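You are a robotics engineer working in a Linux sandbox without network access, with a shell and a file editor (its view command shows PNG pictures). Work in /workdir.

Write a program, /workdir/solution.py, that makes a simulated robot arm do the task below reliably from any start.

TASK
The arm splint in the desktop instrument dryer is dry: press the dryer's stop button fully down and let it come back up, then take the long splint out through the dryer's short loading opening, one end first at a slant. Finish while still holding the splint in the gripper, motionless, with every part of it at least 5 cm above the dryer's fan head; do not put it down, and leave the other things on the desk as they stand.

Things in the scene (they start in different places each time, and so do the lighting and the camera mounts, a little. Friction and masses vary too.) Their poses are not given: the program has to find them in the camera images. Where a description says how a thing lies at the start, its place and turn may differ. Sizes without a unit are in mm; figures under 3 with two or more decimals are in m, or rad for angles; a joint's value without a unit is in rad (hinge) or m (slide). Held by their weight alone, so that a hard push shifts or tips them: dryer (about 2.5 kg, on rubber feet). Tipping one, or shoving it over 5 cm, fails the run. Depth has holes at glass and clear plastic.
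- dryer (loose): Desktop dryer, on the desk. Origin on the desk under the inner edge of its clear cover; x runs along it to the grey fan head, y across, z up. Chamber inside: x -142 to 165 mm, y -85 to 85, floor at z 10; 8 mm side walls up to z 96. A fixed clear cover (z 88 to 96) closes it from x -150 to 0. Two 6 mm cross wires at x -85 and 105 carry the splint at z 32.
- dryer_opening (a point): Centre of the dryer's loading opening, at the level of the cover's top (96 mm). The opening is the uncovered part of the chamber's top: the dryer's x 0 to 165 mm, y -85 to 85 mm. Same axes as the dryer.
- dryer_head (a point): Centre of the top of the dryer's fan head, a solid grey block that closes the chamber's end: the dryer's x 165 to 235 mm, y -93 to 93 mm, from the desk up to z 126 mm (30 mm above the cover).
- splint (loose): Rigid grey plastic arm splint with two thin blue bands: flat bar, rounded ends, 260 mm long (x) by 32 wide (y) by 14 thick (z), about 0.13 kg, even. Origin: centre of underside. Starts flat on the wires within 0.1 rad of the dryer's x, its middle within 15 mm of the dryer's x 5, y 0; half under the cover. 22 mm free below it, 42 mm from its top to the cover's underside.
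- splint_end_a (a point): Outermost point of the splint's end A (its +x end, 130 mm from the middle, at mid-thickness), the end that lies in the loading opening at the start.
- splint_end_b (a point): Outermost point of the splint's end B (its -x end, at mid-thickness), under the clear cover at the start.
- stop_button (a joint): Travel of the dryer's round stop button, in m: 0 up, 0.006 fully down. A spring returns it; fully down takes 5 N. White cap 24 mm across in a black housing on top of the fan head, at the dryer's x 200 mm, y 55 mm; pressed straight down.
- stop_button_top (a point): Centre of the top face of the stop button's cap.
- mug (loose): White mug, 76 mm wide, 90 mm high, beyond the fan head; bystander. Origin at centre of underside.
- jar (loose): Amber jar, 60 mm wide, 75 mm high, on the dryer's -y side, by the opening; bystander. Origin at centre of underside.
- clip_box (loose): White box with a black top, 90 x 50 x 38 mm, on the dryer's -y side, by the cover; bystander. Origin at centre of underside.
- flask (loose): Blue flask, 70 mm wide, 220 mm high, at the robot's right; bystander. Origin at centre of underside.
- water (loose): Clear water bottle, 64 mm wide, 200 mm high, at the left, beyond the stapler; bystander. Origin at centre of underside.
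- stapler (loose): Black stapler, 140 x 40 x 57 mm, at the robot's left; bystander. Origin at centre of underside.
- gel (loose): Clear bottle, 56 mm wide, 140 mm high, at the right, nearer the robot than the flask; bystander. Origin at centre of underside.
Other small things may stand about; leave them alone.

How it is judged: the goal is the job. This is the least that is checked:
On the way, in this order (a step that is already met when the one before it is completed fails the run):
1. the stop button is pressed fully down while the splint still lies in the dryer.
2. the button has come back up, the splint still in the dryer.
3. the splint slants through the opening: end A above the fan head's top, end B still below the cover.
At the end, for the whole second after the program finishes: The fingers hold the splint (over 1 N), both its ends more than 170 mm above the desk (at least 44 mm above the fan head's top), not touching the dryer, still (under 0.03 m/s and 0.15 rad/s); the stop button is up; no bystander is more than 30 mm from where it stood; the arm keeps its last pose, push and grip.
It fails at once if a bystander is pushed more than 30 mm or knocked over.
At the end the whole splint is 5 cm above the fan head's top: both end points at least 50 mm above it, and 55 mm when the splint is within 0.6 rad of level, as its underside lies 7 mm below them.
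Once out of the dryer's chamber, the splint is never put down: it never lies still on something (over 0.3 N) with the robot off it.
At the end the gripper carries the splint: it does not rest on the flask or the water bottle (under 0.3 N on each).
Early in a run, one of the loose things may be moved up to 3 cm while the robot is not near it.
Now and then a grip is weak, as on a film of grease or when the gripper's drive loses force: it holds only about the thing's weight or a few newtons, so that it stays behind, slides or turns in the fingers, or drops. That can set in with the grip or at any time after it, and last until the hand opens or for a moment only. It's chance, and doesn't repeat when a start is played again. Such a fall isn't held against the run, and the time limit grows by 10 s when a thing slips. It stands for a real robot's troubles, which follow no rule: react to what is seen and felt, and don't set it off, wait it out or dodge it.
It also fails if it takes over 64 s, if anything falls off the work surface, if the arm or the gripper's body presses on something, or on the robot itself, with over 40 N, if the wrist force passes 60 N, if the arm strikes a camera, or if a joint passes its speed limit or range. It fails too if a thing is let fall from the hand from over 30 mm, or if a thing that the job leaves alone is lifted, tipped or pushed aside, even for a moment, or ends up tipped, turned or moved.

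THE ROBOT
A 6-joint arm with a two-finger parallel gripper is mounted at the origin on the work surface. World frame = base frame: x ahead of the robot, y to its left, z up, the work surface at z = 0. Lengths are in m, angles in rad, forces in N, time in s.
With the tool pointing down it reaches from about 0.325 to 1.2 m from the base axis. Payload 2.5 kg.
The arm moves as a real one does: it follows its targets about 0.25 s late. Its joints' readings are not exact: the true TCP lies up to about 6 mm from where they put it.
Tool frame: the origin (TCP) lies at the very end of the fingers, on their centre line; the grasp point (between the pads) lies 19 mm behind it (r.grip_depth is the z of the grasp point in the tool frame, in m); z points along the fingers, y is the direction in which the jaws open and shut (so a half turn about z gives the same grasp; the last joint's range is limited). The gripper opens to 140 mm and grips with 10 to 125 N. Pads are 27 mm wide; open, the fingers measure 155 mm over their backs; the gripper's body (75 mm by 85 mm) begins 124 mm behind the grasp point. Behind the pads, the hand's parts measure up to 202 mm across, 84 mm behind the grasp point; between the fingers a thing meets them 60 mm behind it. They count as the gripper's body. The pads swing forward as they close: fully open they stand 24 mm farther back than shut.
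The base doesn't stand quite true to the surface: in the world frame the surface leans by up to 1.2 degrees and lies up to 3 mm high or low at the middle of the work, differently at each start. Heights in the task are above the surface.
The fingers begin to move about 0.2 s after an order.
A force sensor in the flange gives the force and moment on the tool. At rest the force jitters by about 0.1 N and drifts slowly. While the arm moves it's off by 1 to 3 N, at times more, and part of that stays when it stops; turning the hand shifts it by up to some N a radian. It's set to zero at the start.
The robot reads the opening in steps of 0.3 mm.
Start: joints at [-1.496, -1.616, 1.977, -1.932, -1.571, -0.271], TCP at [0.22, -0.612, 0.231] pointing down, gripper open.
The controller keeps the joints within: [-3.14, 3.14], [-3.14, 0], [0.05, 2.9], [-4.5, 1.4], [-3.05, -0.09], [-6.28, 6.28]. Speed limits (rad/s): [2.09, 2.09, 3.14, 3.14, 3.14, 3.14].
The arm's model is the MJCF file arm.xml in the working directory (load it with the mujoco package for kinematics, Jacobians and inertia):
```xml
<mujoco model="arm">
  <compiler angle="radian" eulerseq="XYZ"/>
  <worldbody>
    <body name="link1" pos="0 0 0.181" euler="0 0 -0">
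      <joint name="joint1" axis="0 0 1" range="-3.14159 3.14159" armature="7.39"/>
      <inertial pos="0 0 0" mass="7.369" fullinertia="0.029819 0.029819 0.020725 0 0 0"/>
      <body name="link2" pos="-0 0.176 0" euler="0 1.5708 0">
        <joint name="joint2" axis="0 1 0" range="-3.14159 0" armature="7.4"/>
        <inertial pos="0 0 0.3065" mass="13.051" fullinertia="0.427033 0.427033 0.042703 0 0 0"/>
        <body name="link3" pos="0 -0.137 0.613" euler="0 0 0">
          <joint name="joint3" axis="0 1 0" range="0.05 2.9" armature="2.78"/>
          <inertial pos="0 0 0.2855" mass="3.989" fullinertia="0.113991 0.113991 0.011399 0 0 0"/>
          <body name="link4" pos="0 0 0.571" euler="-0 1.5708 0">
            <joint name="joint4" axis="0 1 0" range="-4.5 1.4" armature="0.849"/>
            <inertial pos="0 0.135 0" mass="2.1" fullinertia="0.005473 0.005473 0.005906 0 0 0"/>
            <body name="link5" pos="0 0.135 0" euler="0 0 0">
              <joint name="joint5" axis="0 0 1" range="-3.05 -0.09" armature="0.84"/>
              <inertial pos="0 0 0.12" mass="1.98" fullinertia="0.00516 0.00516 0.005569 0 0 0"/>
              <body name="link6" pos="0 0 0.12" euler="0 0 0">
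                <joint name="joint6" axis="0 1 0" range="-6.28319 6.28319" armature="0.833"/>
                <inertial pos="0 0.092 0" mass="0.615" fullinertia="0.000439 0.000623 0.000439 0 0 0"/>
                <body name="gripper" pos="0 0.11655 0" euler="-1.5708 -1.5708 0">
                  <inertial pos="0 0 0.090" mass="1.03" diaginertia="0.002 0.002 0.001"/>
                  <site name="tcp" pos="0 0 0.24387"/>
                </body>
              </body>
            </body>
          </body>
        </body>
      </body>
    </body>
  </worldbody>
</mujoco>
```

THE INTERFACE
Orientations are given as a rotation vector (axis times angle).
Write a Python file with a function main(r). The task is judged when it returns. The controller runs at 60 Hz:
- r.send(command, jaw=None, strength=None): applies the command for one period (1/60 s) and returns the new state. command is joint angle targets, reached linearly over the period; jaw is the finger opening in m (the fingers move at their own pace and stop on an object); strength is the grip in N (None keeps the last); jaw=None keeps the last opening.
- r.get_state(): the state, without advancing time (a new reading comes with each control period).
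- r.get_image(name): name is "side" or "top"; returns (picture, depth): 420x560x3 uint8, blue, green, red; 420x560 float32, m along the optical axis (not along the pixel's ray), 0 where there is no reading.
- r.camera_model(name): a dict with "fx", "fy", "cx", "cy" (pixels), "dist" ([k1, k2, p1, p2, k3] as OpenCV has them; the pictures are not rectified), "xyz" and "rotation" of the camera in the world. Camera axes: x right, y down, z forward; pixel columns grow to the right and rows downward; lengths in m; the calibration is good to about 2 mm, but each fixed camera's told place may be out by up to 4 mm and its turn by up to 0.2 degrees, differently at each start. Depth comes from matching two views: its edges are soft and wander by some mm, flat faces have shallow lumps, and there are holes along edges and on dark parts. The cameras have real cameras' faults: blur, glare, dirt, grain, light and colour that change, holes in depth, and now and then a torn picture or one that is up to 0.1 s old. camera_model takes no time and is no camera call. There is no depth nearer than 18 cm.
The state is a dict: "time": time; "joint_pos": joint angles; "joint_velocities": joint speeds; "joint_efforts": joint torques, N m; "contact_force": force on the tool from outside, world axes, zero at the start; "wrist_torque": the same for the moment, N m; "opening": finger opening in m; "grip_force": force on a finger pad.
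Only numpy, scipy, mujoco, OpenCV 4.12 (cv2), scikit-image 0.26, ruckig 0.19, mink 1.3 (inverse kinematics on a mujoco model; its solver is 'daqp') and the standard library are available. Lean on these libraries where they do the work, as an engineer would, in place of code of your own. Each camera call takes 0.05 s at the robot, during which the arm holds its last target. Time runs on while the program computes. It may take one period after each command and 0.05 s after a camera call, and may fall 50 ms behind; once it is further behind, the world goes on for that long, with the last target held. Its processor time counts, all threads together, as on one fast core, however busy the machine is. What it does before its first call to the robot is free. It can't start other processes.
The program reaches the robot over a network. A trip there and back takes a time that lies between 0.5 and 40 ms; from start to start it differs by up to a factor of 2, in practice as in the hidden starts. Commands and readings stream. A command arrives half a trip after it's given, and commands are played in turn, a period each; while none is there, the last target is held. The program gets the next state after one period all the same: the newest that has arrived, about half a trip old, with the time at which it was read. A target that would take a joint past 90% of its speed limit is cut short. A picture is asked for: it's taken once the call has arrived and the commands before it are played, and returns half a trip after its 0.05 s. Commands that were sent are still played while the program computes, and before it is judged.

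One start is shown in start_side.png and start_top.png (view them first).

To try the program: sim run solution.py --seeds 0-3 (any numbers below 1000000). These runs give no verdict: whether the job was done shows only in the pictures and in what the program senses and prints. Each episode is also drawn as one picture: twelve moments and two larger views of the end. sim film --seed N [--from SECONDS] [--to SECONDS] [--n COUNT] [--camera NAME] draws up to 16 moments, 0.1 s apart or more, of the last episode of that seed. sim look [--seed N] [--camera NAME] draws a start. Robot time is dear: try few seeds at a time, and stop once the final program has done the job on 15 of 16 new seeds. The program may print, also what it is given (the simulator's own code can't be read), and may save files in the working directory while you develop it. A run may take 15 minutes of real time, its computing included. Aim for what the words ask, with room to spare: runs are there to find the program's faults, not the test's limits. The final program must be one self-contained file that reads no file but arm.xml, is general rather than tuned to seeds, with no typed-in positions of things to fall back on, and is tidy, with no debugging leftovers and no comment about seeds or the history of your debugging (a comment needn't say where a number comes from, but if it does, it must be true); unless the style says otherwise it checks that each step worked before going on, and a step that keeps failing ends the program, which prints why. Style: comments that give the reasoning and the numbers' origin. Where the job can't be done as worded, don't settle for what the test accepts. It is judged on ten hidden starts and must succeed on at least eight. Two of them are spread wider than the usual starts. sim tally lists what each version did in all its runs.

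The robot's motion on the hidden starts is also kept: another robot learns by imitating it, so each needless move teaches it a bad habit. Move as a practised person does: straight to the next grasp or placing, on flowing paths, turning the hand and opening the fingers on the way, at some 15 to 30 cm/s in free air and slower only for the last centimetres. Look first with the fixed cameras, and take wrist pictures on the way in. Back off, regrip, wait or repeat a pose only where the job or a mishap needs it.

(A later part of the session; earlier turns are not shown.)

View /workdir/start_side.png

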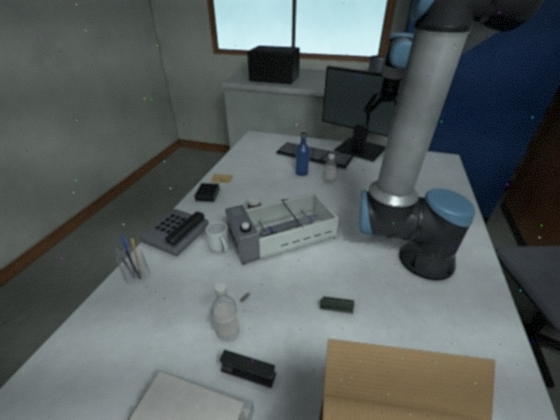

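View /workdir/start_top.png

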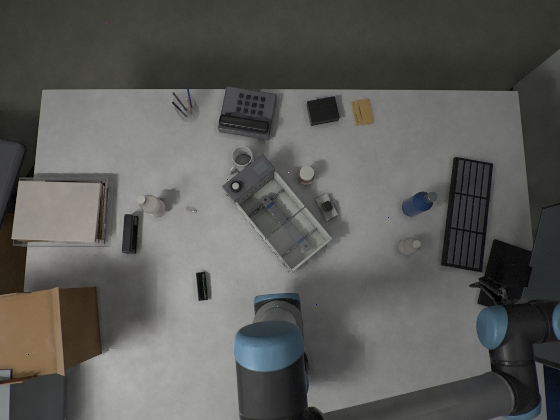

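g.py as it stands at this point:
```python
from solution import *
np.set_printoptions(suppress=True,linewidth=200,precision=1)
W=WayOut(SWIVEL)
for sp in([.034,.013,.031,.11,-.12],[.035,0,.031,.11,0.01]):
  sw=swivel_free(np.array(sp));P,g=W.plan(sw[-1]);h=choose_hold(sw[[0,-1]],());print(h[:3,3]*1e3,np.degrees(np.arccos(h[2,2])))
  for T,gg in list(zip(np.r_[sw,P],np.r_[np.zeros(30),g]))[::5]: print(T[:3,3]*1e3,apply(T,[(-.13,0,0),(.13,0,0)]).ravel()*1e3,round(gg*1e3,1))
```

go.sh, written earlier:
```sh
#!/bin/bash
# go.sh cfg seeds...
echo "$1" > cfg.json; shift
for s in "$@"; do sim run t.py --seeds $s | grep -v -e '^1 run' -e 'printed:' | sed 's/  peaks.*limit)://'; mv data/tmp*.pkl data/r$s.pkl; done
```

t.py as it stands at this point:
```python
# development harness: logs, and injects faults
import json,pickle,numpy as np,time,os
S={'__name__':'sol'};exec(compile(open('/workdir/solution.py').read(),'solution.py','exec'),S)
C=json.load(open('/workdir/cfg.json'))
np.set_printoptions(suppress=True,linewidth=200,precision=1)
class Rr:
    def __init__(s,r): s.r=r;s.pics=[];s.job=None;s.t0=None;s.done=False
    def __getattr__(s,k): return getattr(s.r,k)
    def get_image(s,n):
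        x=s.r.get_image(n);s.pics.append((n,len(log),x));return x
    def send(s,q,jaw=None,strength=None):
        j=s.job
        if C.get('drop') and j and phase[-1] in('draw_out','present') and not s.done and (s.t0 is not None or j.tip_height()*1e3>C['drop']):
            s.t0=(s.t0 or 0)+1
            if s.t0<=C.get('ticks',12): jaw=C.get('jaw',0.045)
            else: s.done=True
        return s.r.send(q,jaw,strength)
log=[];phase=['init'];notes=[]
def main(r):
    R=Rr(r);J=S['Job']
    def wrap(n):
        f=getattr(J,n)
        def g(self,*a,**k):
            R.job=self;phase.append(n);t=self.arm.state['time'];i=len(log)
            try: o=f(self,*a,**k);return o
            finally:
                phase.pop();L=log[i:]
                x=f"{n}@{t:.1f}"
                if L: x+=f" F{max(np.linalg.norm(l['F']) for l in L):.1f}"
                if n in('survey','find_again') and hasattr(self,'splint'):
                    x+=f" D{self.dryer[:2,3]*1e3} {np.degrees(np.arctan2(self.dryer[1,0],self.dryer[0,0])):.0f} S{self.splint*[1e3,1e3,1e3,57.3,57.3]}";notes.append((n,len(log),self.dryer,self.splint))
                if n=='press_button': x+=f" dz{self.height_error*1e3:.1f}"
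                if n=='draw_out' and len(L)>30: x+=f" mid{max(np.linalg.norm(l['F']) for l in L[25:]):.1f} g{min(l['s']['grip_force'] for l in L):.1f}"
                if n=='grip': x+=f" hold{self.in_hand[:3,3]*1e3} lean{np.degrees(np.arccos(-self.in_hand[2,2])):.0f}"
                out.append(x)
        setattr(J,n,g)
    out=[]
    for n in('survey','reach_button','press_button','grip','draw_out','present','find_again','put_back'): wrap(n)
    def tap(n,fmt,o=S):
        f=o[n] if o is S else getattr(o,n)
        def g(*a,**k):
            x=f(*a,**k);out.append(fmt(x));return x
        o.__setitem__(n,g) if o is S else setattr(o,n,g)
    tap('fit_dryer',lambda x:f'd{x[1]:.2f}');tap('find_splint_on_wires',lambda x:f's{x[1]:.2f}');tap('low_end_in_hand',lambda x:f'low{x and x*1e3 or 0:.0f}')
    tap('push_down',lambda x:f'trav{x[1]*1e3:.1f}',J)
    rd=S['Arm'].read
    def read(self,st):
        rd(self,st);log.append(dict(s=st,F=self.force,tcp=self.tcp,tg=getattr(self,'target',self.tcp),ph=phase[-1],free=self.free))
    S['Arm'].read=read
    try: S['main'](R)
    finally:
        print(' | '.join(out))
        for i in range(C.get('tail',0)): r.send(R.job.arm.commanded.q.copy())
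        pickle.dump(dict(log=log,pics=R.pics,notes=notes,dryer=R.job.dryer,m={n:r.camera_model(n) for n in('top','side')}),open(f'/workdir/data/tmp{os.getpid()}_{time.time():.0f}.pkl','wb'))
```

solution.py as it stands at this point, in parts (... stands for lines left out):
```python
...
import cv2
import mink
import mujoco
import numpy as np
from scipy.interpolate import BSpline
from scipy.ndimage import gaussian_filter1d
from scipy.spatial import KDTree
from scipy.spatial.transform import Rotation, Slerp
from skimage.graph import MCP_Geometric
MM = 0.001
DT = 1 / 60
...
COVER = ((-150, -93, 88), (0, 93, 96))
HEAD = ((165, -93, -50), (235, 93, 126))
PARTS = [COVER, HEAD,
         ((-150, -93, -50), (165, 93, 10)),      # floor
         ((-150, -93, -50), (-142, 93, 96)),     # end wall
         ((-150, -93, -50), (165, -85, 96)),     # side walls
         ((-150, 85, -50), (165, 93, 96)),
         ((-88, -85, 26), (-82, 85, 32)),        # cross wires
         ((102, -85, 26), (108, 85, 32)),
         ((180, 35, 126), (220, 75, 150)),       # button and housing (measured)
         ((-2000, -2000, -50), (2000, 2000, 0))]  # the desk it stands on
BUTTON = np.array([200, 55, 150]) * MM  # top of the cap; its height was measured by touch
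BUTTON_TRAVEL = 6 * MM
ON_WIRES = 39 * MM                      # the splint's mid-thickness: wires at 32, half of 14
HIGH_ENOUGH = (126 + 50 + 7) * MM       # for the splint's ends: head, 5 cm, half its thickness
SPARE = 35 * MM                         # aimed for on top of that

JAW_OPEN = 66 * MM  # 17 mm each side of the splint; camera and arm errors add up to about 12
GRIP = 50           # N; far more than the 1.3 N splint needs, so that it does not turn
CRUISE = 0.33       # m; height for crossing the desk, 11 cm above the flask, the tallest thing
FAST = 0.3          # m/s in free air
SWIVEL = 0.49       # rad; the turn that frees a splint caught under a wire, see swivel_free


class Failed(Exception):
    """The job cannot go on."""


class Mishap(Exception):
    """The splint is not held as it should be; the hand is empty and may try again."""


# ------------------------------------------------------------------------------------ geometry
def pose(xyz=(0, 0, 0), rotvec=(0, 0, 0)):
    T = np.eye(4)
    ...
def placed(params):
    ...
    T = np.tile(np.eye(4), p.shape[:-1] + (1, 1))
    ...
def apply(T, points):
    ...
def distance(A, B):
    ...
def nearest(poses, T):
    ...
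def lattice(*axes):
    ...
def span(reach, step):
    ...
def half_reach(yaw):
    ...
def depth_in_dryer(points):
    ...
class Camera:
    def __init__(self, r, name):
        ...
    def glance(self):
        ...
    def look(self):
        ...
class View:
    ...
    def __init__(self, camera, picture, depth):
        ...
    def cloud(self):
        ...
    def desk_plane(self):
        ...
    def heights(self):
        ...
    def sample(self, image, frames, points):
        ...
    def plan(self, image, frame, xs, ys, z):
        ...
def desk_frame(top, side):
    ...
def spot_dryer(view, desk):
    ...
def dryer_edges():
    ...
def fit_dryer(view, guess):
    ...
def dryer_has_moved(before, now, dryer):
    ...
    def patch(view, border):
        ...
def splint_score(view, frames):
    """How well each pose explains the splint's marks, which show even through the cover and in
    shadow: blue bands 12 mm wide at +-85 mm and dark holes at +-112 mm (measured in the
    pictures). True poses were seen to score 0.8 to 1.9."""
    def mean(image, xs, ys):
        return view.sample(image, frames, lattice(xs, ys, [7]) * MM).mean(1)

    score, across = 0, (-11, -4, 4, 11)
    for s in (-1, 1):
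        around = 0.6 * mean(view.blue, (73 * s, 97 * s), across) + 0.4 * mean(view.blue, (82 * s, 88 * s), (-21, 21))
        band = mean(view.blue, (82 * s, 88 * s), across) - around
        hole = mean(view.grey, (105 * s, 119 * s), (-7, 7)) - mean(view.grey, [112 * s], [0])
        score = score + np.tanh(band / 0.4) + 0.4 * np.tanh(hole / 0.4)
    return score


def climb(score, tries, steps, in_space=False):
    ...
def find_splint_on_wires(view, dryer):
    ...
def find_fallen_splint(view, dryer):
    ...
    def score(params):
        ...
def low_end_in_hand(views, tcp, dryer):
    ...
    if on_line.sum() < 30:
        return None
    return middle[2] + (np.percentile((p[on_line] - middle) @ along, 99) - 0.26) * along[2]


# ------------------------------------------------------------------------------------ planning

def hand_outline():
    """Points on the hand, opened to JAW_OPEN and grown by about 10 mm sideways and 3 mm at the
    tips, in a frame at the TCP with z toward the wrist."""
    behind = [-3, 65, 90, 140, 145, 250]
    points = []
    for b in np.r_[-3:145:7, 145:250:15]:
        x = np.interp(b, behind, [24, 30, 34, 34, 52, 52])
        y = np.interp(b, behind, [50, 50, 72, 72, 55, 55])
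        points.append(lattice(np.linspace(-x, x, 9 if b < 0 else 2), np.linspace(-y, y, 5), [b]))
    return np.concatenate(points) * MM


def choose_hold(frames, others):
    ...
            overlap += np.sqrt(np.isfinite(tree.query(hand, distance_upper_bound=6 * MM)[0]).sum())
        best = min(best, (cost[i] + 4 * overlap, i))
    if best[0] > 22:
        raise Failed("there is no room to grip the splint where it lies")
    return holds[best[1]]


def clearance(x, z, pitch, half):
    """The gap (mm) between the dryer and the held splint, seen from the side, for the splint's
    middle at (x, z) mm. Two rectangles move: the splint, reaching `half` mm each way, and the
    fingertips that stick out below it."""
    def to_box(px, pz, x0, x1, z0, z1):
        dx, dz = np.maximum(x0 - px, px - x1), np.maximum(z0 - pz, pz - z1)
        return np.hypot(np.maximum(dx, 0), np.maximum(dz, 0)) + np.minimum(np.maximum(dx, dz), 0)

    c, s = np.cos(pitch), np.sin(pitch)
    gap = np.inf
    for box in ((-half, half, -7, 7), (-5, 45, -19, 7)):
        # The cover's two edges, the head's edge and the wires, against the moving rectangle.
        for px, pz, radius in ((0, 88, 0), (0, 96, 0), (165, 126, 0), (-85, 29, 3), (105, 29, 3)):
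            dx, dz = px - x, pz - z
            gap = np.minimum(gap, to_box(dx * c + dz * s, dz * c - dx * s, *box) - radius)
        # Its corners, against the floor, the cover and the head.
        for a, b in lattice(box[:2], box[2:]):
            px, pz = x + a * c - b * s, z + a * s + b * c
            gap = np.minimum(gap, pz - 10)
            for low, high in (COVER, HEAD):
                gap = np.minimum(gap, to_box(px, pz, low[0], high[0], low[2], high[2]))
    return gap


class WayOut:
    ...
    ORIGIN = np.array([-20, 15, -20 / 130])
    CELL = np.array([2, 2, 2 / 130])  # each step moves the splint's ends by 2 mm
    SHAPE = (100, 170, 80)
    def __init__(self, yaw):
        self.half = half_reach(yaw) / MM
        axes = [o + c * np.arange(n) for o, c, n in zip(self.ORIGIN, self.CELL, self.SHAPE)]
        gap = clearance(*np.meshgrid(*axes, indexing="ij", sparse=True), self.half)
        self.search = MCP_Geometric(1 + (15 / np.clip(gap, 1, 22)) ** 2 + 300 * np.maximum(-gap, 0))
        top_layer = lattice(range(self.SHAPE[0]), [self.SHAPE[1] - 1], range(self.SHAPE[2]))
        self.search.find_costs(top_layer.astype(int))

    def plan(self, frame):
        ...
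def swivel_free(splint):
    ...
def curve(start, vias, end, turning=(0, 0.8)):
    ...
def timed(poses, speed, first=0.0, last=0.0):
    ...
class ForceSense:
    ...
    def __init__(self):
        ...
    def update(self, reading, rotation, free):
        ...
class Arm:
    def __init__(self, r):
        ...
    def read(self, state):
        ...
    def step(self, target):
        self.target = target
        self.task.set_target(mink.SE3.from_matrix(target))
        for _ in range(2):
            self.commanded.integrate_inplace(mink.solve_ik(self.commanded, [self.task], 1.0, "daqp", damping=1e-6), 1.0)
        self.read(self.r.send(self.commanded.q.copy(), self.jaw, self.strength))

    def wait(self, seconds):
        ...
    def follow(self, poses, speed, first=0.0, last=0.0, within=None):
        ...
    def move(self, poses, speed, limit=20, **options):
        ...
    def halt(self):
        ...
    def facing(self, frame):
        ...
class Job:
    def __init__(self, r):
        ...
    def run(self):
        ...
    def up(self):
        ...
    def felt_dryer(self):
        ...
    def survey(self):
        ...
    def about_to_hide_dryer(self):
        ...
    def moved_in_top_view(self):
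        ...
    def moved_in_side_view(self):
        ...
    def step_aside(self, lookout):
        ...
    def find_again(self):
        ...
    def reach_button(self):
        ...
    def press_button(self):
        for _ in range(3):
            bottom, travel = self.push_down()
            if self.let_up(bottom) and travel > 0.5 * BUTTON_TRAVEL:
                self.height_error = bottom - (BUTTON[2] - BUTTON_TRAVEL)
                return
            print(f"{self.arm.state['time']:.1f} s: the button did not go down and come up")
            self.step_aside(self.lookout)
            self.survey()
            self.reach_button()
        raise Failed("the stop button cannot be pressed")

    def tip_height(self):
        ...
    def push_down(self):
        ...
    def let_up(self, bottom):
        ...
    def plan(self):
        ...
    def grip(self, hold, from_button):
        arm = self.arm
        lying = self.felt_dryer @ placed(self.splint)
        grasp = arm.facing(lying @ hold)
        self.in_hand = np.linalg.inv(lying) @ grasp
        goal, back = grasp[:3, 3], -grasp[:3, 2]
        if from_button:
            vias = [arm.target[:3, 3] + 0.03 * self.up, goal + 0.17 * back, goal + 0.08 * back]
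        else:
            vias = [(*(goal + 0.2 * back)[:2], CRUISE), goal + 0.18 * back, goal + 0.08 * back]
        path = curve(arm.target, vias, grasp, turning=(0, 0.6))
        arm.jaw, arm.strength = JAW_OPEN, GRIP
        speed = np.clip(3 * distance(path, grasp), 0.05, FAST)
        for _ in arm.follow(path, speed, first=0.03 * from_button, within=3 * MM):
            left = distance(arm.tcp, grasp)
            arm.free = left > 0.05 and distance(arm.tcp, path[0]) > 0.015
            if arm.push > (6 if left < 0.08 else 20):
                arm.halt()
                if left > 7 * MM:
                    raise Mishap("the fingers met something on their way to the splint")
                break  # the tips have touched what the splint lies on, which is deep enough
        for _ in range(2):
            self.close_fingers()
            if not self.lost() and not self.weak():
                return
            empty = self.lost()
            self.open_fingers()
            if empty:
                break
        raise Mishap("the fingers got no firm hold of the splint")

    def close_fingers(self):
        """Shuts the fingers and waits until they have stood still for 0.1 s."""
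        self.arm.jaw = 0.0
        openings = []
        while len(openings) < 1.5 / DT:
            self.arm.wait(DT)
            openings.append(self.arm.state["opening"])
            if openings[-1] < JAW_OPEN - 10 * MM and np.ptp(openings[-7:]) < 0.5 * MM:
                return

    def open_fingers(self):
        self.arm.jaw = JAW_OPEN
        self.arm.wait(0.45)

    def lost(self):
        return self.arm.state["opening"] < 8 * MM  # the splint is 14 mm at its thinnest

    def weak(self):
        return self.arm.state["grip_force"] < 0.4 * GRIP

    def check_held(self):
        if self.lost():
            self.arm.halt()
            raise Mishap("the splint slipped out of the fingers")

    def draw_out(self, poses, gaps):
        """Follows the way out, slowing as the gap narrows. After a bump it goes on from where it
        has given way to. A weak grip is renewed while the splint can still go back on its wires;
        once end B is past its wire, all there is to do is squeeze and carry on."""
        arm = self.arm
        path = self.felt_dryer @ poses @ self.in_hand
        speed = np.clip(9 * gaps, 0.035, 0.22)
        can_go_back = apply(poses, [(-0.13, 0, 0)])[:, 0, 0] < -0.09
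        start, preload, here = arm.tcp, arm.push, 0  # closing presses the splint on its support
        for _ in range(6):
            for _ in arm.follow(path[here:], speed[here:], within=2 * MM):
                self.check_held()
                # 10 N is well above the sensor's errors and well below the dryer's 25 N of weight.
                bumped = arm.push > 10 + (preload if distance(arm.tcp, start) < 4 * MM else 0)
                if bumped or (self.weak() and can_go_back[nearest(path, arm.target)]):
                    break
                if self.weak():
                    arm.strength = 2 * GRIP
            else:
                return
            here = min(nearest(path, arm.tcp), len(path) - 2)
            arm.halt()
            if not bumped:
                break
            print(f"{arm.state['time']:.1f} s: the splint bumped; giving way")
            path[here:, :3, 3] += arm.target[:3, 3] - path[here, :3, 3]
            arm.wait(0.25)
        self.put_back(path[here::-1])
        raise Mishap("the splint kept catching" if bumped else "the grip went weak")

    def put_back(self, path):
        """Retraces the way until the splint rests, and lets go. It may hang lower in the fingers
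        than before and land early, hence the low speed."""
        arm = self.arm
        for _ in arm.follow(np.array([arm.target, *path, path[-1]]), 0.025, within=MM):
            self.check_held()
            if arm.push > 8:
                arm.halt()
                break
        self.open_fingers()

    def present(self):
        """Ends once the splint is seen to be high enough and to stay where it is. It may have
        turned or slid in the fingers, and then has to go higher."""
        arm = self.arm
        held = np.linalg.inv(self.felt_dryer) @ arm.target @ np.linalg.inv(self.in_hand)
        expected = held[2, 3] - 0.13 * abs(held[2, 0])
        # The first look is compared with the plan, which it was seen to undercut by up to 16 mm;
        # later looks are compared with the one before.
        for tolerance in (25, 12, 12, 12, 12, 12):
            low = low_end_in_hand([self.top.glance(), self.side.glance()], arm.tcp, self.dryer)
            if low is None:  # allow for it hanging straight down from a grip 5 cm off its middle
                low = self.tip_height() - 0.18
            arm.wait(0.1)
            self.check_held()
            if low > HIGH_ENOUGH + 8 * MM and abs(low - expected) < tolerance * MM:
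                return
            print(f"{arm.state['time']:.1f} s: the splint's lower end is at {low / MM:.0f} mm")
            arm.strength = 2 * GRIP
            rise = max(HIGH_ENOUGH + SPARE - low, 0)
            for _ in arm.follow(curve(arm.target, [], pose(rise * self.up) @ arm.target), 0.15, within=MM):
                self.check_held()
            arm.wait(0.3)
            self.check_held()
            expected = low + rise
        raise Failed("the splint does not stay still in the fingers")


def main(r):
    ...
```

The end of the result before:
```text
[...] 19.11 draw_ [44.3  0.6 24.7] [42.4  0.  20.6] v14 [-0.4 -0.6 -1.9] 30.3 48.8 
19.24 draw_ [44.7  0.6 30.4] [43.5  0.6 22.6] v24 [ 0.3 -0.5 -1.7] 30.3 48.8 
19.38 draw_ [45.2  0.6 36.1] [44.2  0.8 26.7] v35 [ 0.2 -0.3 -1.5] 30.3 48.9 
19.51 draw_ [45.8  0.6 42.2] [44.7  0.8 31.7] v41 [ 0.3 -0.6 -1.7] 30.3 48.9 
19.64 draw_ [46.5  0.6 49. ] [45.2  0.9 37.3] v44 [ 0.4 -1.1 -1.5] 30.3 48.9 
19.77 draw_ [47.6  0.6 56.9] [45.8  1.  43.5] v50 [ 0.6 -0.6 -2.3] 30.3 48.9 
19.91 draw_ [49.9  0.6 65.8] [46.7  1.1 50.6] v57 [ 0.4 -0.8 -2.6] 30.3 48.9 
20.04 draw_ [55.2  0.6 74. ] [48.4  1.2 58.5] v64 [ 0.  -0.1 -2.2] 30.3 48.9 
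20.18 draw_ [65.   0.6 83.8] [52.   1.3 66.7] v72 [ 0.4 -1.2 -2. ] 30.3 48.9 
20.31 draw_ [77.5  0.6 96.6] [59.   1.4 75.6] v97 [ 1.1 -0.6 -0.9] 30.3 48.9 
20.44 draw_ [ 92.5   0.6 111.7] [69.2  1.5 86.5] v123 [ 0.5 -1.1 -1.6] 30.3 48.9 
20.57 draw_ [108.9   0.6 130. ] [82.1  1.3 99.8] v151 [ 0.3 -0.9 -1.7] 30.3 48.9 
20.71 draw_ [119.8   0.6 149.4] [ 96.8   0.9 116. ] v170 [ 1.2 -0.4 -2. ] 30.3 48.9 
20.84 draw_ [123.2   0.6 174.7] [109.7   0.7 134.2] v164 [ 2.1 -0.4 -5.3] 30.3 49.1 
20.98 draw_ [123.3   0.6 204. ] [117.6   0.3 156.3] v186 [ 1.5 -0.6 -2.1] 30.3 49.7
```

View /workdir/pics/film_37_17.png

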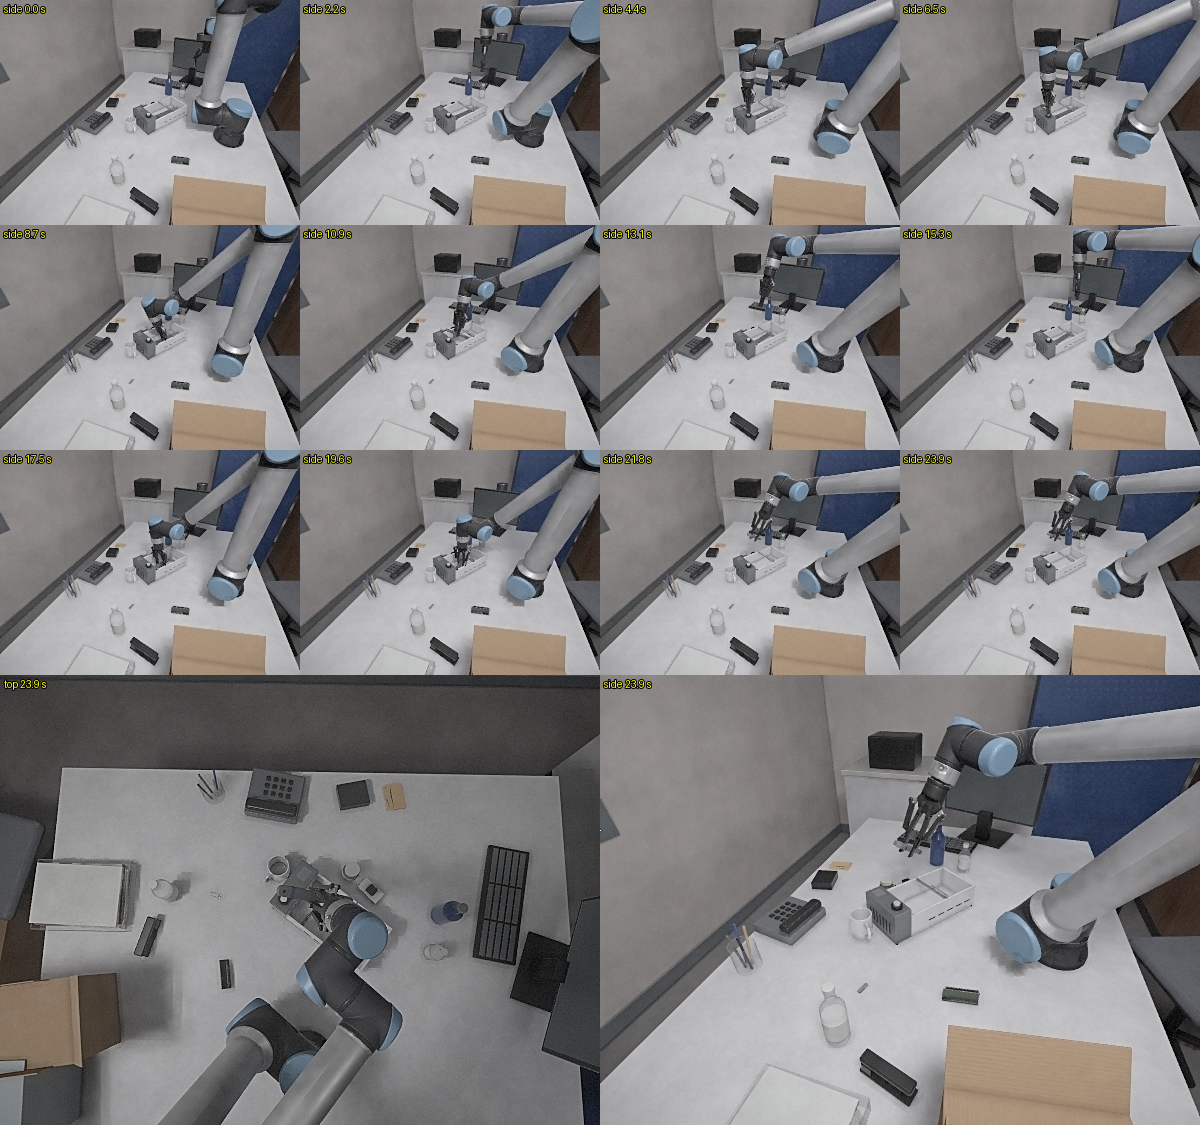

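```bash
cd /workdir; python - <<'E'
s=open('solution.py').read()
def rep(a,b):
    global s
    assert s.count(a)==1,(s.count(a),a)
    s=s.replace(a,b)
def between(a,b,new):
    global s
    i=s.index(a);j=s.index(b,i);s=s[:i]+new+s[j:]
rep("(15 / np.clip(gap, 1, 22))","(20 / np.clip(gap, 1, 30))")
between("        for _ in range(2):\n            self.close_fingers()","    def close_fingers","        self.close_fingers()\n\n")
between("    def close_fingers","    def open_fingers",'''    def close_fingers(self):
        """Shuts the fingers, waits until they have stood still for 0.1 s, and checks the catch."""
        arm, openings = self.arm, []
        arm.jaw, arm.strength = 0.0, GRIP
        for _ in range(round(1.5 / DT)):
            arm.wait(DT)
            openings.append(arm.state["opening"])
            if openings[-1] < JAW_OPEN - 10 * MM and np.ptp(openings[-7:]) < 0.5 * MM:
                break
        if self.lost() or openings[-1] > 40 * MM:
            self.open_fingers()
            raise Mishap("the fingers did not close on the splint")

''')
rep("        arm.jaw, arm.strength = JAW_OPEN, GRIP\n","        arm.jaw = JAW_OPEN\n")
between("    def draw_out(self","    def put_back",'''    def draw_out(self, poses, gaps):
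        """Follows the way out, slowing as the gap narrows, and deals with what is felt on it."""
        arm = self.arm
        path = self.felt_dryer @ poses @ self.in_hand
        speed = np.clip(9 * gaps, 0.035, 0.22)
        can_go_back = apply(poses, [(-0.13, 0, 0)])[:, 0, 0] < -0.09  # end B is not past its wire
        start, here = arm.tcp, 0
        for _ in range(6):
            trouble = self.carry(path[here:], speed[here:], can_go_back[here:])
            if not trouble:
                return
            print(f"{arm.state['time']:.1f} s: {trouble}")
            here = min(nearest(path, arm.tcp), len(path) - 2)
            arm.halt()
            if trouble == BUMP:  # go on from where the hand has given way to
                path[here:, :3, 3] += arm.target[:3, 3] - path[here, :3, 3]
                arm.wait(0.25)
            elif distance(arm.tcp, start) < 6 * MM:  # hardly lifted, so it still lies as it did
                self.put_back(path[here::-1])
                arm.move(curve(arm.target, [], path[0]), 0.025, within=2 * MM)
                self.close_fingers()
                here = 0
            else:
                break
        self.put_back(path[here::-1])
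        raise Mishap("the splint was laid back for a new grip")

    def carry(self, path, speed, can_go_back):
        """Takes the splint along the path; returns the trouble that stopped it, if any. A weak grip
        stops it only while it can be laid back; later all there is to do is squeeze and go on."""
        arm = self.arm
        start, preload = arm.tcp, arm.push  # closing presses the splint on its support
        for _ in arm.follow(path, speed, within=2 * MM):
            self.check_held()
            # 10 N is well above the sensor's errors and well below the dryer's 25 N of weight.
            if arm.push > 10 + (min(preload, 10) if distance(arm.tcp, start) < 4 * MM else 0):
                return BUMP
            if self.weak():
                if can_go_back[nearest(path, arm.target)]:
                    return WEAK
                arm.strength = 2 * GRIP
        return None

''')
rep('''

class Failed(''','''
BUMP, WEAK = "the splint bumped", "the grip went weak"


class Failed(''')
between("        # The first look is compared","            print(f\"{arm.state['time']:.1f} s: the splint's lower",'''        # The first look is compared with the plan, which it was seen to undercut by up to 16 mm;
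        # later looks are compared with the one before. A weak grip always gets a second look.
        for look in range(6):
            low = low_end_in_hand([self.top.glance(), self.side.glance()], arm.tcp, self.dryer)
            if low is None:  # allow for it hanging straight down from a grip 5 cm off its middle
                low = self.tip_height() - 0.18
            arm.wait(0.1)
            self.check_held()
            if look:
                steady = abs(low - expected) < 12 * MM and arm.state["grip_force"] > 1.2
            else:
                steady = abs(low - expected) < 25 * MM and not self.weak()
            if steady and low > HIGH_ENOUGH + 8 * MM:
                return
''')
open('solution.py','w').write(s)

s=open('t.py').read()
rep("x=s.r.get_image(n);s.pics","""x=s.r.get_image(n)
        if len(s.pics)<C.get('shift',0): x=tuple(np.roll(a,(4,-5) if n=='top' else (3,4),(0,1)) for a in x)
        s.pics""")
rep("            if s.t0<=C.get('ticks',12): jaw","            if s.t0<=C.get('ticks',12) and jaw<.05: jaw")
rep("        return s.r.send(q,jaw,strength)","""        elif s.t0: s.done=True
        st=s.r.send(q,jaw,strength)
        if C.get('spoof') and s.t0 and 0.025<st['opening']<.034: st=dict(st,grip_force=49.)
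        return st""")
rep("    out=[]\n","""    out=[]
    if 'to' in C:
        op=J.present
        def pr(self):
            if not R.done:
                a=self.arm;T=self.felt_dryer@S['placed'](np.array(C['to']))@self.in_hand
                a.move(S['curve'](a.target,[(*T[:2,3],.29)],T),.15,within=.002);C['drop']=1;a.wait(.8)
            return op(self)
        J.present=pr
""")
open('t.py','w').write(s)
E
./go.sh '{"shift":4}' 19; ./go.sh '{"shift":5}' 20; ./go.sh '{"drop":45,"jaw":0.0319,"ticks":900,"spoof":1}' 21; ./go.sh '{"drop":62,"jaw":0.0322,"ticks":5,"spoof":1}' 22; ./go.sh '{"to":[0.08,0,0.15,0.15,0.1]}' 23;  ./go.sh '{"to":[0.05,0.19,0.03,0.0,0.3]}' 24
```

```text
seed 19: ran (14.55 s)
 {'wrist_N': 11.39, 'joint_speed': 0.3}
    2.2 s: the dryer or the splint has been moved
    Done: the dryer is stopped and the splint is held clear above it.
    d0.60 | s1.75 | survey@0.0 D[537.  -11.2] 67 S[ 6.5  3.  39.   0.  -4.6] | s1.71 | d0.58 | s1.70 | survey@2.2 D[551.4 -28.4] 67 S[ 5.5  2.  39.   0.  -4.6] | reach_button@0.0 F2.0 | trav4.3 | press_button@5.0 F11.9 dz-0.0 | grip@7.2 F6.6 hold[  4.5   0.  -12.9] lean23 | draw_out@9.7 F7.0 mid4.4 g48.9 | low208 | present@13.1 F2.4
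seed 19 drawn, picture: /workdir/pics/film_39_19.png
seed 20: ran (18.54 s)
 {'wrist_N': 18.36, 'joint_speed': 0.3}
    6.4 s: the dryer or the splint has been moved
    Done: the dryer is stopped and the splint is held clear above it.
    d0.51 | s1.53 | survey@0.0 D[ 476.6 -133.2] 53 S[  2.5 -10.   39.    0.    4.6] | s1.72 | d0.55 | s1.68 | survey@6.4 D[ 490.  -152.2] 53 S[  3.5 -11.   39.    0.    4.6] | reach_button@0.0 F1.8 | trav4.7 | press_button@9.1 F18.5 dz1.1 | grip@11.2 F7.0 hold[  4.5   0.  -12.9] lean23 | draw_out@13.7 F7.7 mid3.6 g48.9 | low212 | present@17.0 F1.9
seed 20 drawn, picture: /workdir/pics/film_40_20.png
seed 21: ran (13.38 s)
 {'wrist_N': 12.04, 'joint_speed': 0.26}
    Done: the dryer is stopped and the splint is held clear above it.
    d0.64 | s1.82 | survey@0.0 D[ 492.1 -134. ] 33 S[ 7.  11.  39.   0.  -3.4] | s1.82 | reach_button@0.0 F1.5 | trav4.5 | press_button@4.1 F12.1 dz3.5 | grip@6.1 F7.9 hold[  4.5   0.  -12.9] lean23 | draw_out@8.6 F8.3 mid2.7 g48.7 | low214 | present@11.9 F1.4
seed 21 drawn, picture: /workdir/pics/film_41_21.png
seed 22: ran (15.76 s)
 {'wrist_N': 11.04, 'joint_speed': 0.26}
    9.3 s: the grip went weak
    12.0 s: the splint bumped
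    Done: the dryer is stopped and the splint is held clear above it.
    d0.61 | s1.61 | survey@0.0 D[504.2 -64.4] 30 S[12.   6.5 39.   0.   4.3] | s1.69 | reach_button@0.0 F2.3 | trav5.5 | press_button@4.3 F11.3 dz0.2 | grip@6.6 F7.6 hold[ -0.5   0.  -12.9] lean23 | put_back@9.3 F1.2 | draw_out@9.1 F12.5 mid12.5 g0.0 | low202 | present@14.3 F2.3
seed 22 drawn, picture: /workdir/pics/film_42_22.png
seed 23: ran (25.69 s, 0.28 s of it while the program computed)
 {'wrist_N': 14.73, 'joint_speed': 0.32}
    8.8 s: the grip went weak
    16.3 s: the splint slipped out of the fingers
    Done: the dryer is stopped and the splint is held clear above it.
    d0.63 | s1.70 | survey@0.0 D[ 517.2 -123.7] 34 S[ 6.5  9.  39.   0.  -3.2] | s1.70 | reach_button@0.0 F1.5 | trav4.9 | press_button@4.2 F14.9 dz3.9 | grip@6.1 F7.2 hold[  4.5   0.  -12.9] lean23 | put_back@8.8 F0.7 | draw_out@8.6 F7.6 mid5.6 g0.0 | low0 | present@13.3 F2.2 | d0.66 | find_again@16.3 F2.0 D[ 517.2 -123.7] 34 S[ 80.2  -0.7 120.4   8.    6.3] | grip@18.8 F4.6 hold[ -1.4   0.  -13.9] lean6 | draw_out@22.4 F4.9 mid1.9 g49.4 | low219 | present@24.1 F1.2
seed 23 drawn, picture: /workdir/pics/film_43_23.png
seed 24: ran (21.95 s)
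 {'wrist_N': 18.44, 'joint_speed': 0.31}
    16.4 s: the splint's lower end is at -162 mm
    20.1 s: the splint's lower end is at 381 mm
    Done: the dryer is stopped and the splint is held clear above it.
    d0.69 | s1.77 | survey@0.0 D[ 437.4 -131.3] 52 S[ 5.   2.5 39.   0.  -4. ] | s1.74 | reach_button@0.0 F1.8 | trav5.0 | press_button@4.1 F18.6 dz0.2 | grip@6.2 F7.8 hold[  4.5  -0.  -12.9] lean23 | draw_out@8.7 F8.6 mid3.0 g48.6 | low0 | low381 | low377 | present@12.0 F14.6
seed 24 drawn, picture: /workdir/pics/film_44_24.png
```

```bash
cd /workdir; ./go.sh '{"to":[0.05,0.2,0.05,0.0,0.3]}' 24; ./go.sh '{"to":[0.115,0,0.10,0.68,0.05]}' 25; ./go.sh '{"drop":45,"jaw":0.03205,"ticks":900,"spoof":1}' 26;  ./go.sh '{"drop":120,"jaw":0.0322,"ticks":14,"spoof":1}' 27; ./go.sh '{"drop":255}' 28
```

```text
seed 24: ran (27.51 s, 0.38 s of it while the program computed)
 {'wrist_N': 18.44, 'joint_speed': 0.43}
    16.4 s: the splint slipped out of the fingers
    Done: the dryer is stopped and the splint is held clear above it.
    d0.69 | s1.77 | survey@0.0 D[ 437.4 -131.3] 52 S[ 5.   2.5 39.   0.  -4. ] | s1.74 | reach_button@0.0 F1.8 | trav5.0 | press_button@4.1 F18.6 dz0.2 | grip@6.2 F7.8 hold[  4.5  -0.  -12.9] lean23 | draw_out@8.7 F8.6 mid3.0 g48.6 | low0 | present@12.0 F2.6 | d0.66 | find_again@16.4 F2.6 D[ 437.7 -130.9] 52 S[ 49.4 206.6   4.9  -0.   21.1] | grip@19.6 F10.5 hold[ 0.  0. -4.] lean0 | draw_out@23.9 F11.9 mid2.9 g50.4 | low221 | present@26.0 F0.5
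seed 24 drawn, picture: /workdir/pics/film_45_24.png
seed 25: ran (19.77 s)
 {'wrist_N': 13.47, 'joint_speed': 0.25}
    14.8 s: the splint's lower end is at -79 mm
    17.9 s: the splint's lower end is at 286 mm
    Done: the dryer is stopped and the splint is held clear above it.
    d0.65 | s1.67 | survey@0.0 D[ 490.  -246.5] 46 S[-4.  -6.  39.   0.   2.6] | s1.63 | reach_button@0.0 F2.1 | trav5.0 | press_button@3.9 F13.4 dz2.0 | grip@5.9 F7.4 hold[ 14.5   0.  -12.9] lean23 | draw_out@8.4 F7.8 mid3.0 g48.7 | low0 | low286 | low284 | present@11.8 F10.7
seed 25 drawn, picture: /workdir/pics/film_46_25.png
seed 26: ran (15.32 s)
 {'wrist_N': 11.61, 'joint_speed': 0.31}
    12.2 s: the splint's lower end is at 116 mm
    Done: the dryer is stopped and the splint is held clear above it.
    d0.56 | s1.74 | survey@0.0 D[ 441.  -240.6] 61 S[ 9.  -0.5 39.   0.  -3.2] | s1.68 | reach_button@0.0 F2.0 | trav4.9 | press_button@3.9 F12.3 dz-1.8 | grip@6.2 F7.1 hold[ -0.5   0.  -12.9] lean23 | draw_out@8.7 F7.4 mid3.0 g48.9 | low0 | low0 | present@12.0 F1.5
seed 26 drawn, picture: /workdir/pics/film_47_26.png
seed 27: ran (22.83 s, 0.28 s of it while the program computed)
 {'wrist_N': 11.61, 'joint_speed': 0.43}
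    11.3 s: the splint slipped out of the fingers
    Done: the dryer is stopped and the splint is held clear above it.
    d0.61 | s1.93 | survey@0.0 D[ 442.3 -216.8] 44 S[12.   8.  39.   0.  -2.9] | s1.92 | reach_button@0.0 F2.0 | trav5.6 | press_button@3.9 F12.1 dz1.9 | grip@6.1 F7.4 hold[ -5.5   0.  -12.9] lean23 | draw_out@8.6 F7.6 mid2.6 g0.0 | d0.60 | find_again@11.3 F5.1 D[ 442.3 -216.8] 44 S[34.9  4.7 31.   6.3 -6.2] | grip@13.6 F6.7 hold[  7.2   0.  -13.7] lean11 | draw_out@17.3 F7.5 mid2.5 g49.0 | low212 | present@21.3 F1.0
seed 27 drawn, picture: /workdir/pics/film_48_27.png
seed 28: ran (23.92 s, 0.25 s of it while the program computed)
 {'wrist_N': 12.02, 'joint_speed': 0.36}
    12.5 s: the splint slipped out of the fingers
    Done: the dryer is stopped and the splint is held clear above it.
    d0.58 | s1.60 | survey@0.0 D[613.7 -96.9] 73 S[ 7.   2.5 39.   0.   3.2] | s1.62 | reach_button@0.0 F1.6 | trav5.4 | press_button@4.5 F12.2 dz3.4 | grip@6.5 F5.8 hold[  4.5   0.  -12.9] lean23 | draw_out@8.9 F6.2 mid3.7 g0.0 | low94 | present@12.3 F0.6 | d0.58 | find_again@12.5 F2.3 D[613.6 -97.2] 74 S[35.7  4.3 31.   6.3 11.2] | grip@14.8 F5.4 hold[  0.9   0.  -13.4] lean17 | draw_out@18.7 F6.0 mid3.9 g49.0 | low209 | present@22.4 F1.4
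seed 28 drawn, picture: /workdir/pics/film_49_28.png
```

View /workdir/pics/film_47_26.png

```bash
cd /workdir; cat > e2.py <<'E'
import pickle,sys
from solution import *
np.set_printoptions(suppress=True,linewidth=200,precision=1)
class R:
    def __init__(s,m): s.m=m
    def camera_model(s,n): return s.m[n]
rows=[]
for s in sys.argv[1:]:
    d=pickle.load(open(f'data/r{s}.pkl','rb'));r=R(d['m']);D=d['dryer'];tcp=d['log'][-1]['tcp'];ims=[];pl=np.zeros((400,400,3),'u1')
    for (n,i,x),col in zip(d['pics'][-2:],((0,255,0),(0,128,255))):
        v=View(Camera(r,n),*x);w=v.cloud()[v.depth>0];p=apply(np.linalg.inv(tcp),w)*1e3
        p=p[(abs(p[:,1])<25)&(np.linalg.norm(p,axis=1)<200)]
        pl[np.int32(p[:,2]+200),np.int32(p[:,0]+200)]=col
        q=apply(v.camera.P,tcp[:3,3]);c=(q[:2]/q[2]).astype(int)
        im=np.clip(x[0]*(110/x[0].mean()),0,255).astype('u1');im[x[1]==0,2]=200
        ims.append(cv2.resize(im[c[1]-50:c[1]+50,c[0]-50:c[0]+50],None,fx=4,fy=4,interpolation=0))
    rows.append(np.hstack(ims+[cv2.dilate(pl,np.ones((2,2)))]))
cv2.imwrite('a.png',np.vstack(rows))
E
python e2.py 26 17 25
```

View /workdir/a.png

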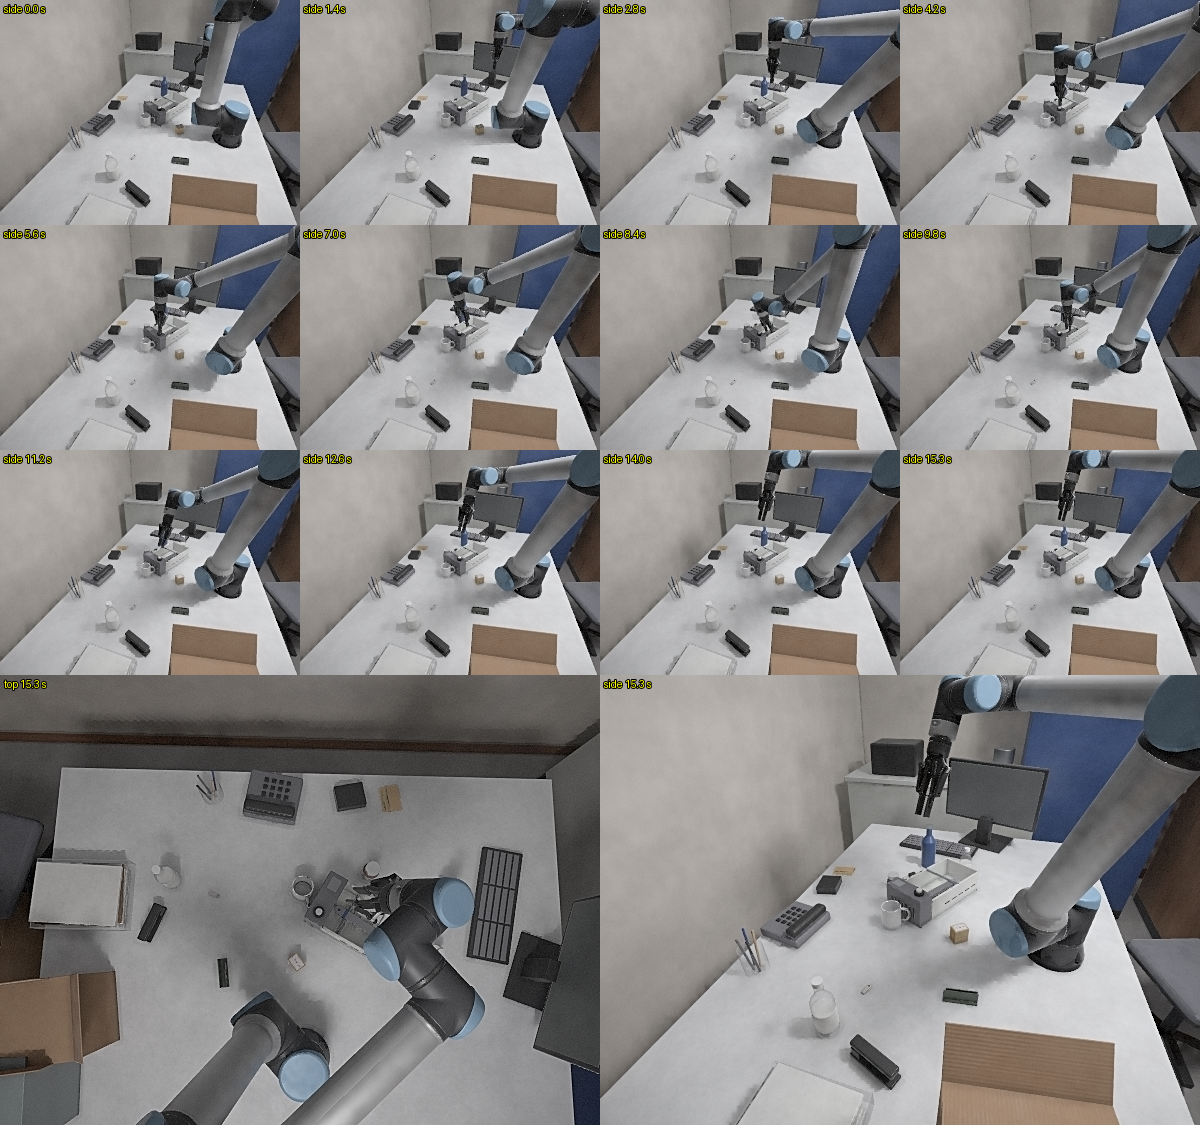

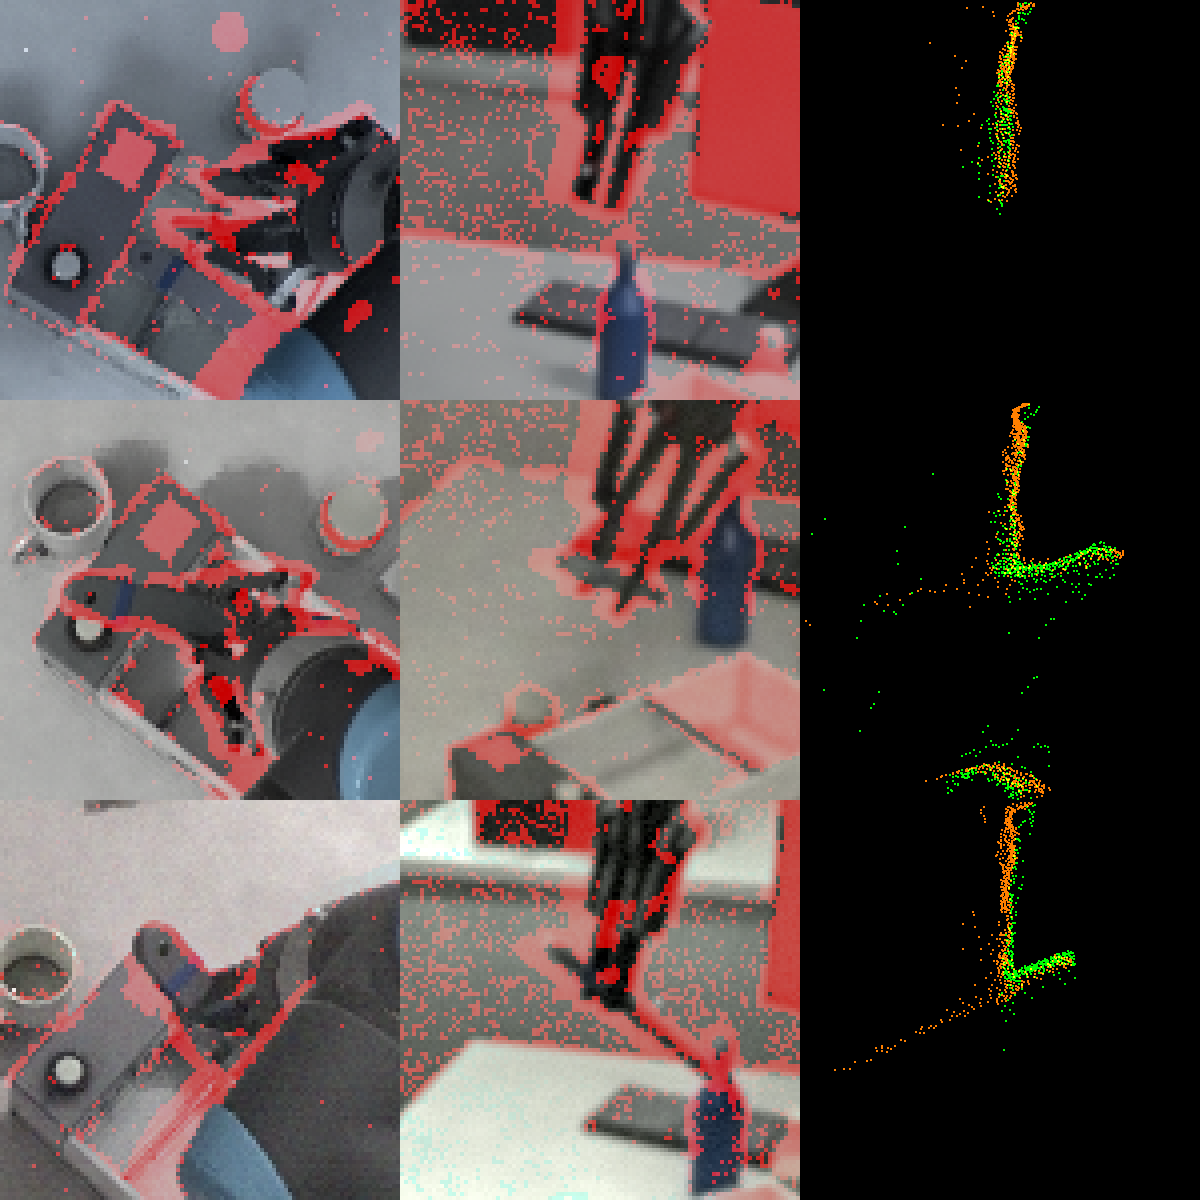

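```bash
cd /workdir; python - <<'E'
s=open('solution.py').read()
def rep(a,b):
    global s
    assert s.count(a)==1,(s.count(a),a)
    s=s.replace(a,b)
def between(a,b,new):
    global s
    i=s.index(a);j=s.index(b,i);s=s[:i]+new+s[j:]
between("def hand_outline","def clearance",'''def hand_outline(margin):
    """Points on the hand, opened to JAW_OPEN and grown by `margin` mm sideways and 2 mm at the tips,
    in a frame at the TCP with z toward the wrist. Pads and body are as described; the linkage
    between them is estimated. The points lie closer than the dryer's 8 mm walls are thick."""
    behind = [0, 65, 90, 140, 145, 250]
    points = []
    for b in np.r_[-2:145:7, 145:250:15]:
        x = np.interp(b, behind, [14, 18, 22, 22, 43, 43]) + margin
        y = np.interp(b, behind, [41, 41, 64, 64, 43, 43]) + margin
        points.append(lattice(np.linspace(-x, x, 9 if b < 0 else 2), np.linspace(-y, y, int(y / 3.5) + 2), [b]))
    return np.concatenate(points) * MM


def choose_hold(frames, others):
    """Where to grip, as a pose in the splint's frame with z toward the wrist. A grip near the
    middle keeps the weight from turning the splint. At the start the middle is at the cover's edge,
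    so the hand leans away from the cover. The hand must have room at each of the splint's
    `frames`; `others` are points of things outside the dryer."""
    # The tips reach 14 mm past mid-thickness where there is room: a leaning pad then spans the side.
    along, lean, bite = lattice(span(0.08, 0.005), span(0.4, 0.1), (0.014, 0.009, 0.004)).T
    zero = 0 * along
    holds = placed(np.c_[along, zero, zero, -lean, zero]) @ placed(np.c_[zero, zero, -bite, zero, zero])
    # Costs are in cm from the middle; a shallow bite is dear, a tilt of the hand cheap.
    cost = abs(along) / 0.01 + 2 * abs(lean - np.arcsin(frames[0, 2, 0])) + (0.014 - bite) / 0.002
    tree = KDTree(others) if len(others) else None
    for margin in (12, 7, 3):  # mm; the first covers the usual errors of camera and arm together
        outline = hand_outline(margin)
        for hold in holds[np.argsort(cost)]:
            hand = apply(frames @ hold, outline)
            if not depth_in_dryer(hand).any() and not (tree and tree.query_ball_point(hand, 4 * MM, return_length=True).any()):
                return hold
    raise Failed("there is no room to grip the splint where it lies")


''')
rep("travel > 0.5 * BUTTON_TRAVEL:","travel > BUTTON_TRAVEL / 3:  # a miss meets no spring at all")
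rep("17 mm each side of the splint; camera and arm errors add up to about 12","17 mm each side of the splint, for the camera's errors (9) and the arm's (6)")
rep("score 0.8 to 1.9","score 0.9 to 1.9")
open('solution.py','w').write(s)
E
cat > g.py <<'E'
from solution import *
import time
np.set_printoptions(suppress=True,linewidth=200,precision=1)
for sp in([-.01,0,.039,0,0],[.005,0,.039,0,0],[.02,0.015,.039,0,.1],[-.01,0.015,.039,0,.1],[0,0.025,.039,0,.15],[0,-0.035,.039,0,-.15],[.034,.013,.031,.11,-.12],[.035,0.022,.031,.11,0.21],[.05,.2,.0049,0,.3],[.05,.2,.002,0,.3],[.05,.2,.009,0.03,.3],[.08,0,.12,.14,.1],[.09,0,.088,.55,.1]):
  sp=np.array(sp);fr=swivel_free(sp)[[0,-1]] if sp[2]==.031 else placed(sp)[None];t=time.time()
  try: h=choose_hold(fr,());print(sp*1e3,h[:3,3]*1e3,np.degrees(np.arctan2(h[0,2],h[2,2])).round(),round(time.time()-t,3))
  except Failed as e: print(sp*1e3,e,time.time()-t)
E
python g.py
```

```text
[-10.   0.  39.   0.   0.] [ 14.5   0.  -12.9] 23.0 0.02
[ 5.  0. 39.  0.  0.] [ -0.5   0.  -12.9] 23.0 0.009
[ 20.  15.  39.   0. 100.] [  7.2   0.  -13.7] 11.0 0.01
[-10.  15.  39.   0. 100.] [ 43.6   0.  -13.9] 6.0 0.051
[  0.  25.  39.   0. 150.] [ 28.6   0.  -13.9] 6.0 0.179
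[   0.  -35.   39.    0. -150.] there is no room to grip the splint where it lies 0.4715595245361328
[  34.   13.   31.  110. -120.] [ 8.2  0.  -8.8] 11.0 0.034
[ 35.  22.  31. 110. 210.] [20.  0. -4.] 0.0 0.106
[ 50.  200.    4.9   0.  300. ] there is no room to grip the splint where it lies 0.45341944694519043
[ 50. 200.   2.   0. 300.] there is no room to grip the splint where it lies 0.47689151763916016
[ 50. 200.   9.  30. 300.] [ 0.  0. -4.] 0.0 0.044
[ 80.   0. 120. 140. 100.] [ -1.4   0.  -13.9] 6.0 0.003
[ 90.   0.  88. 550. 100.] [ -5.5   0.  -12.9] 23.0 0.003
```

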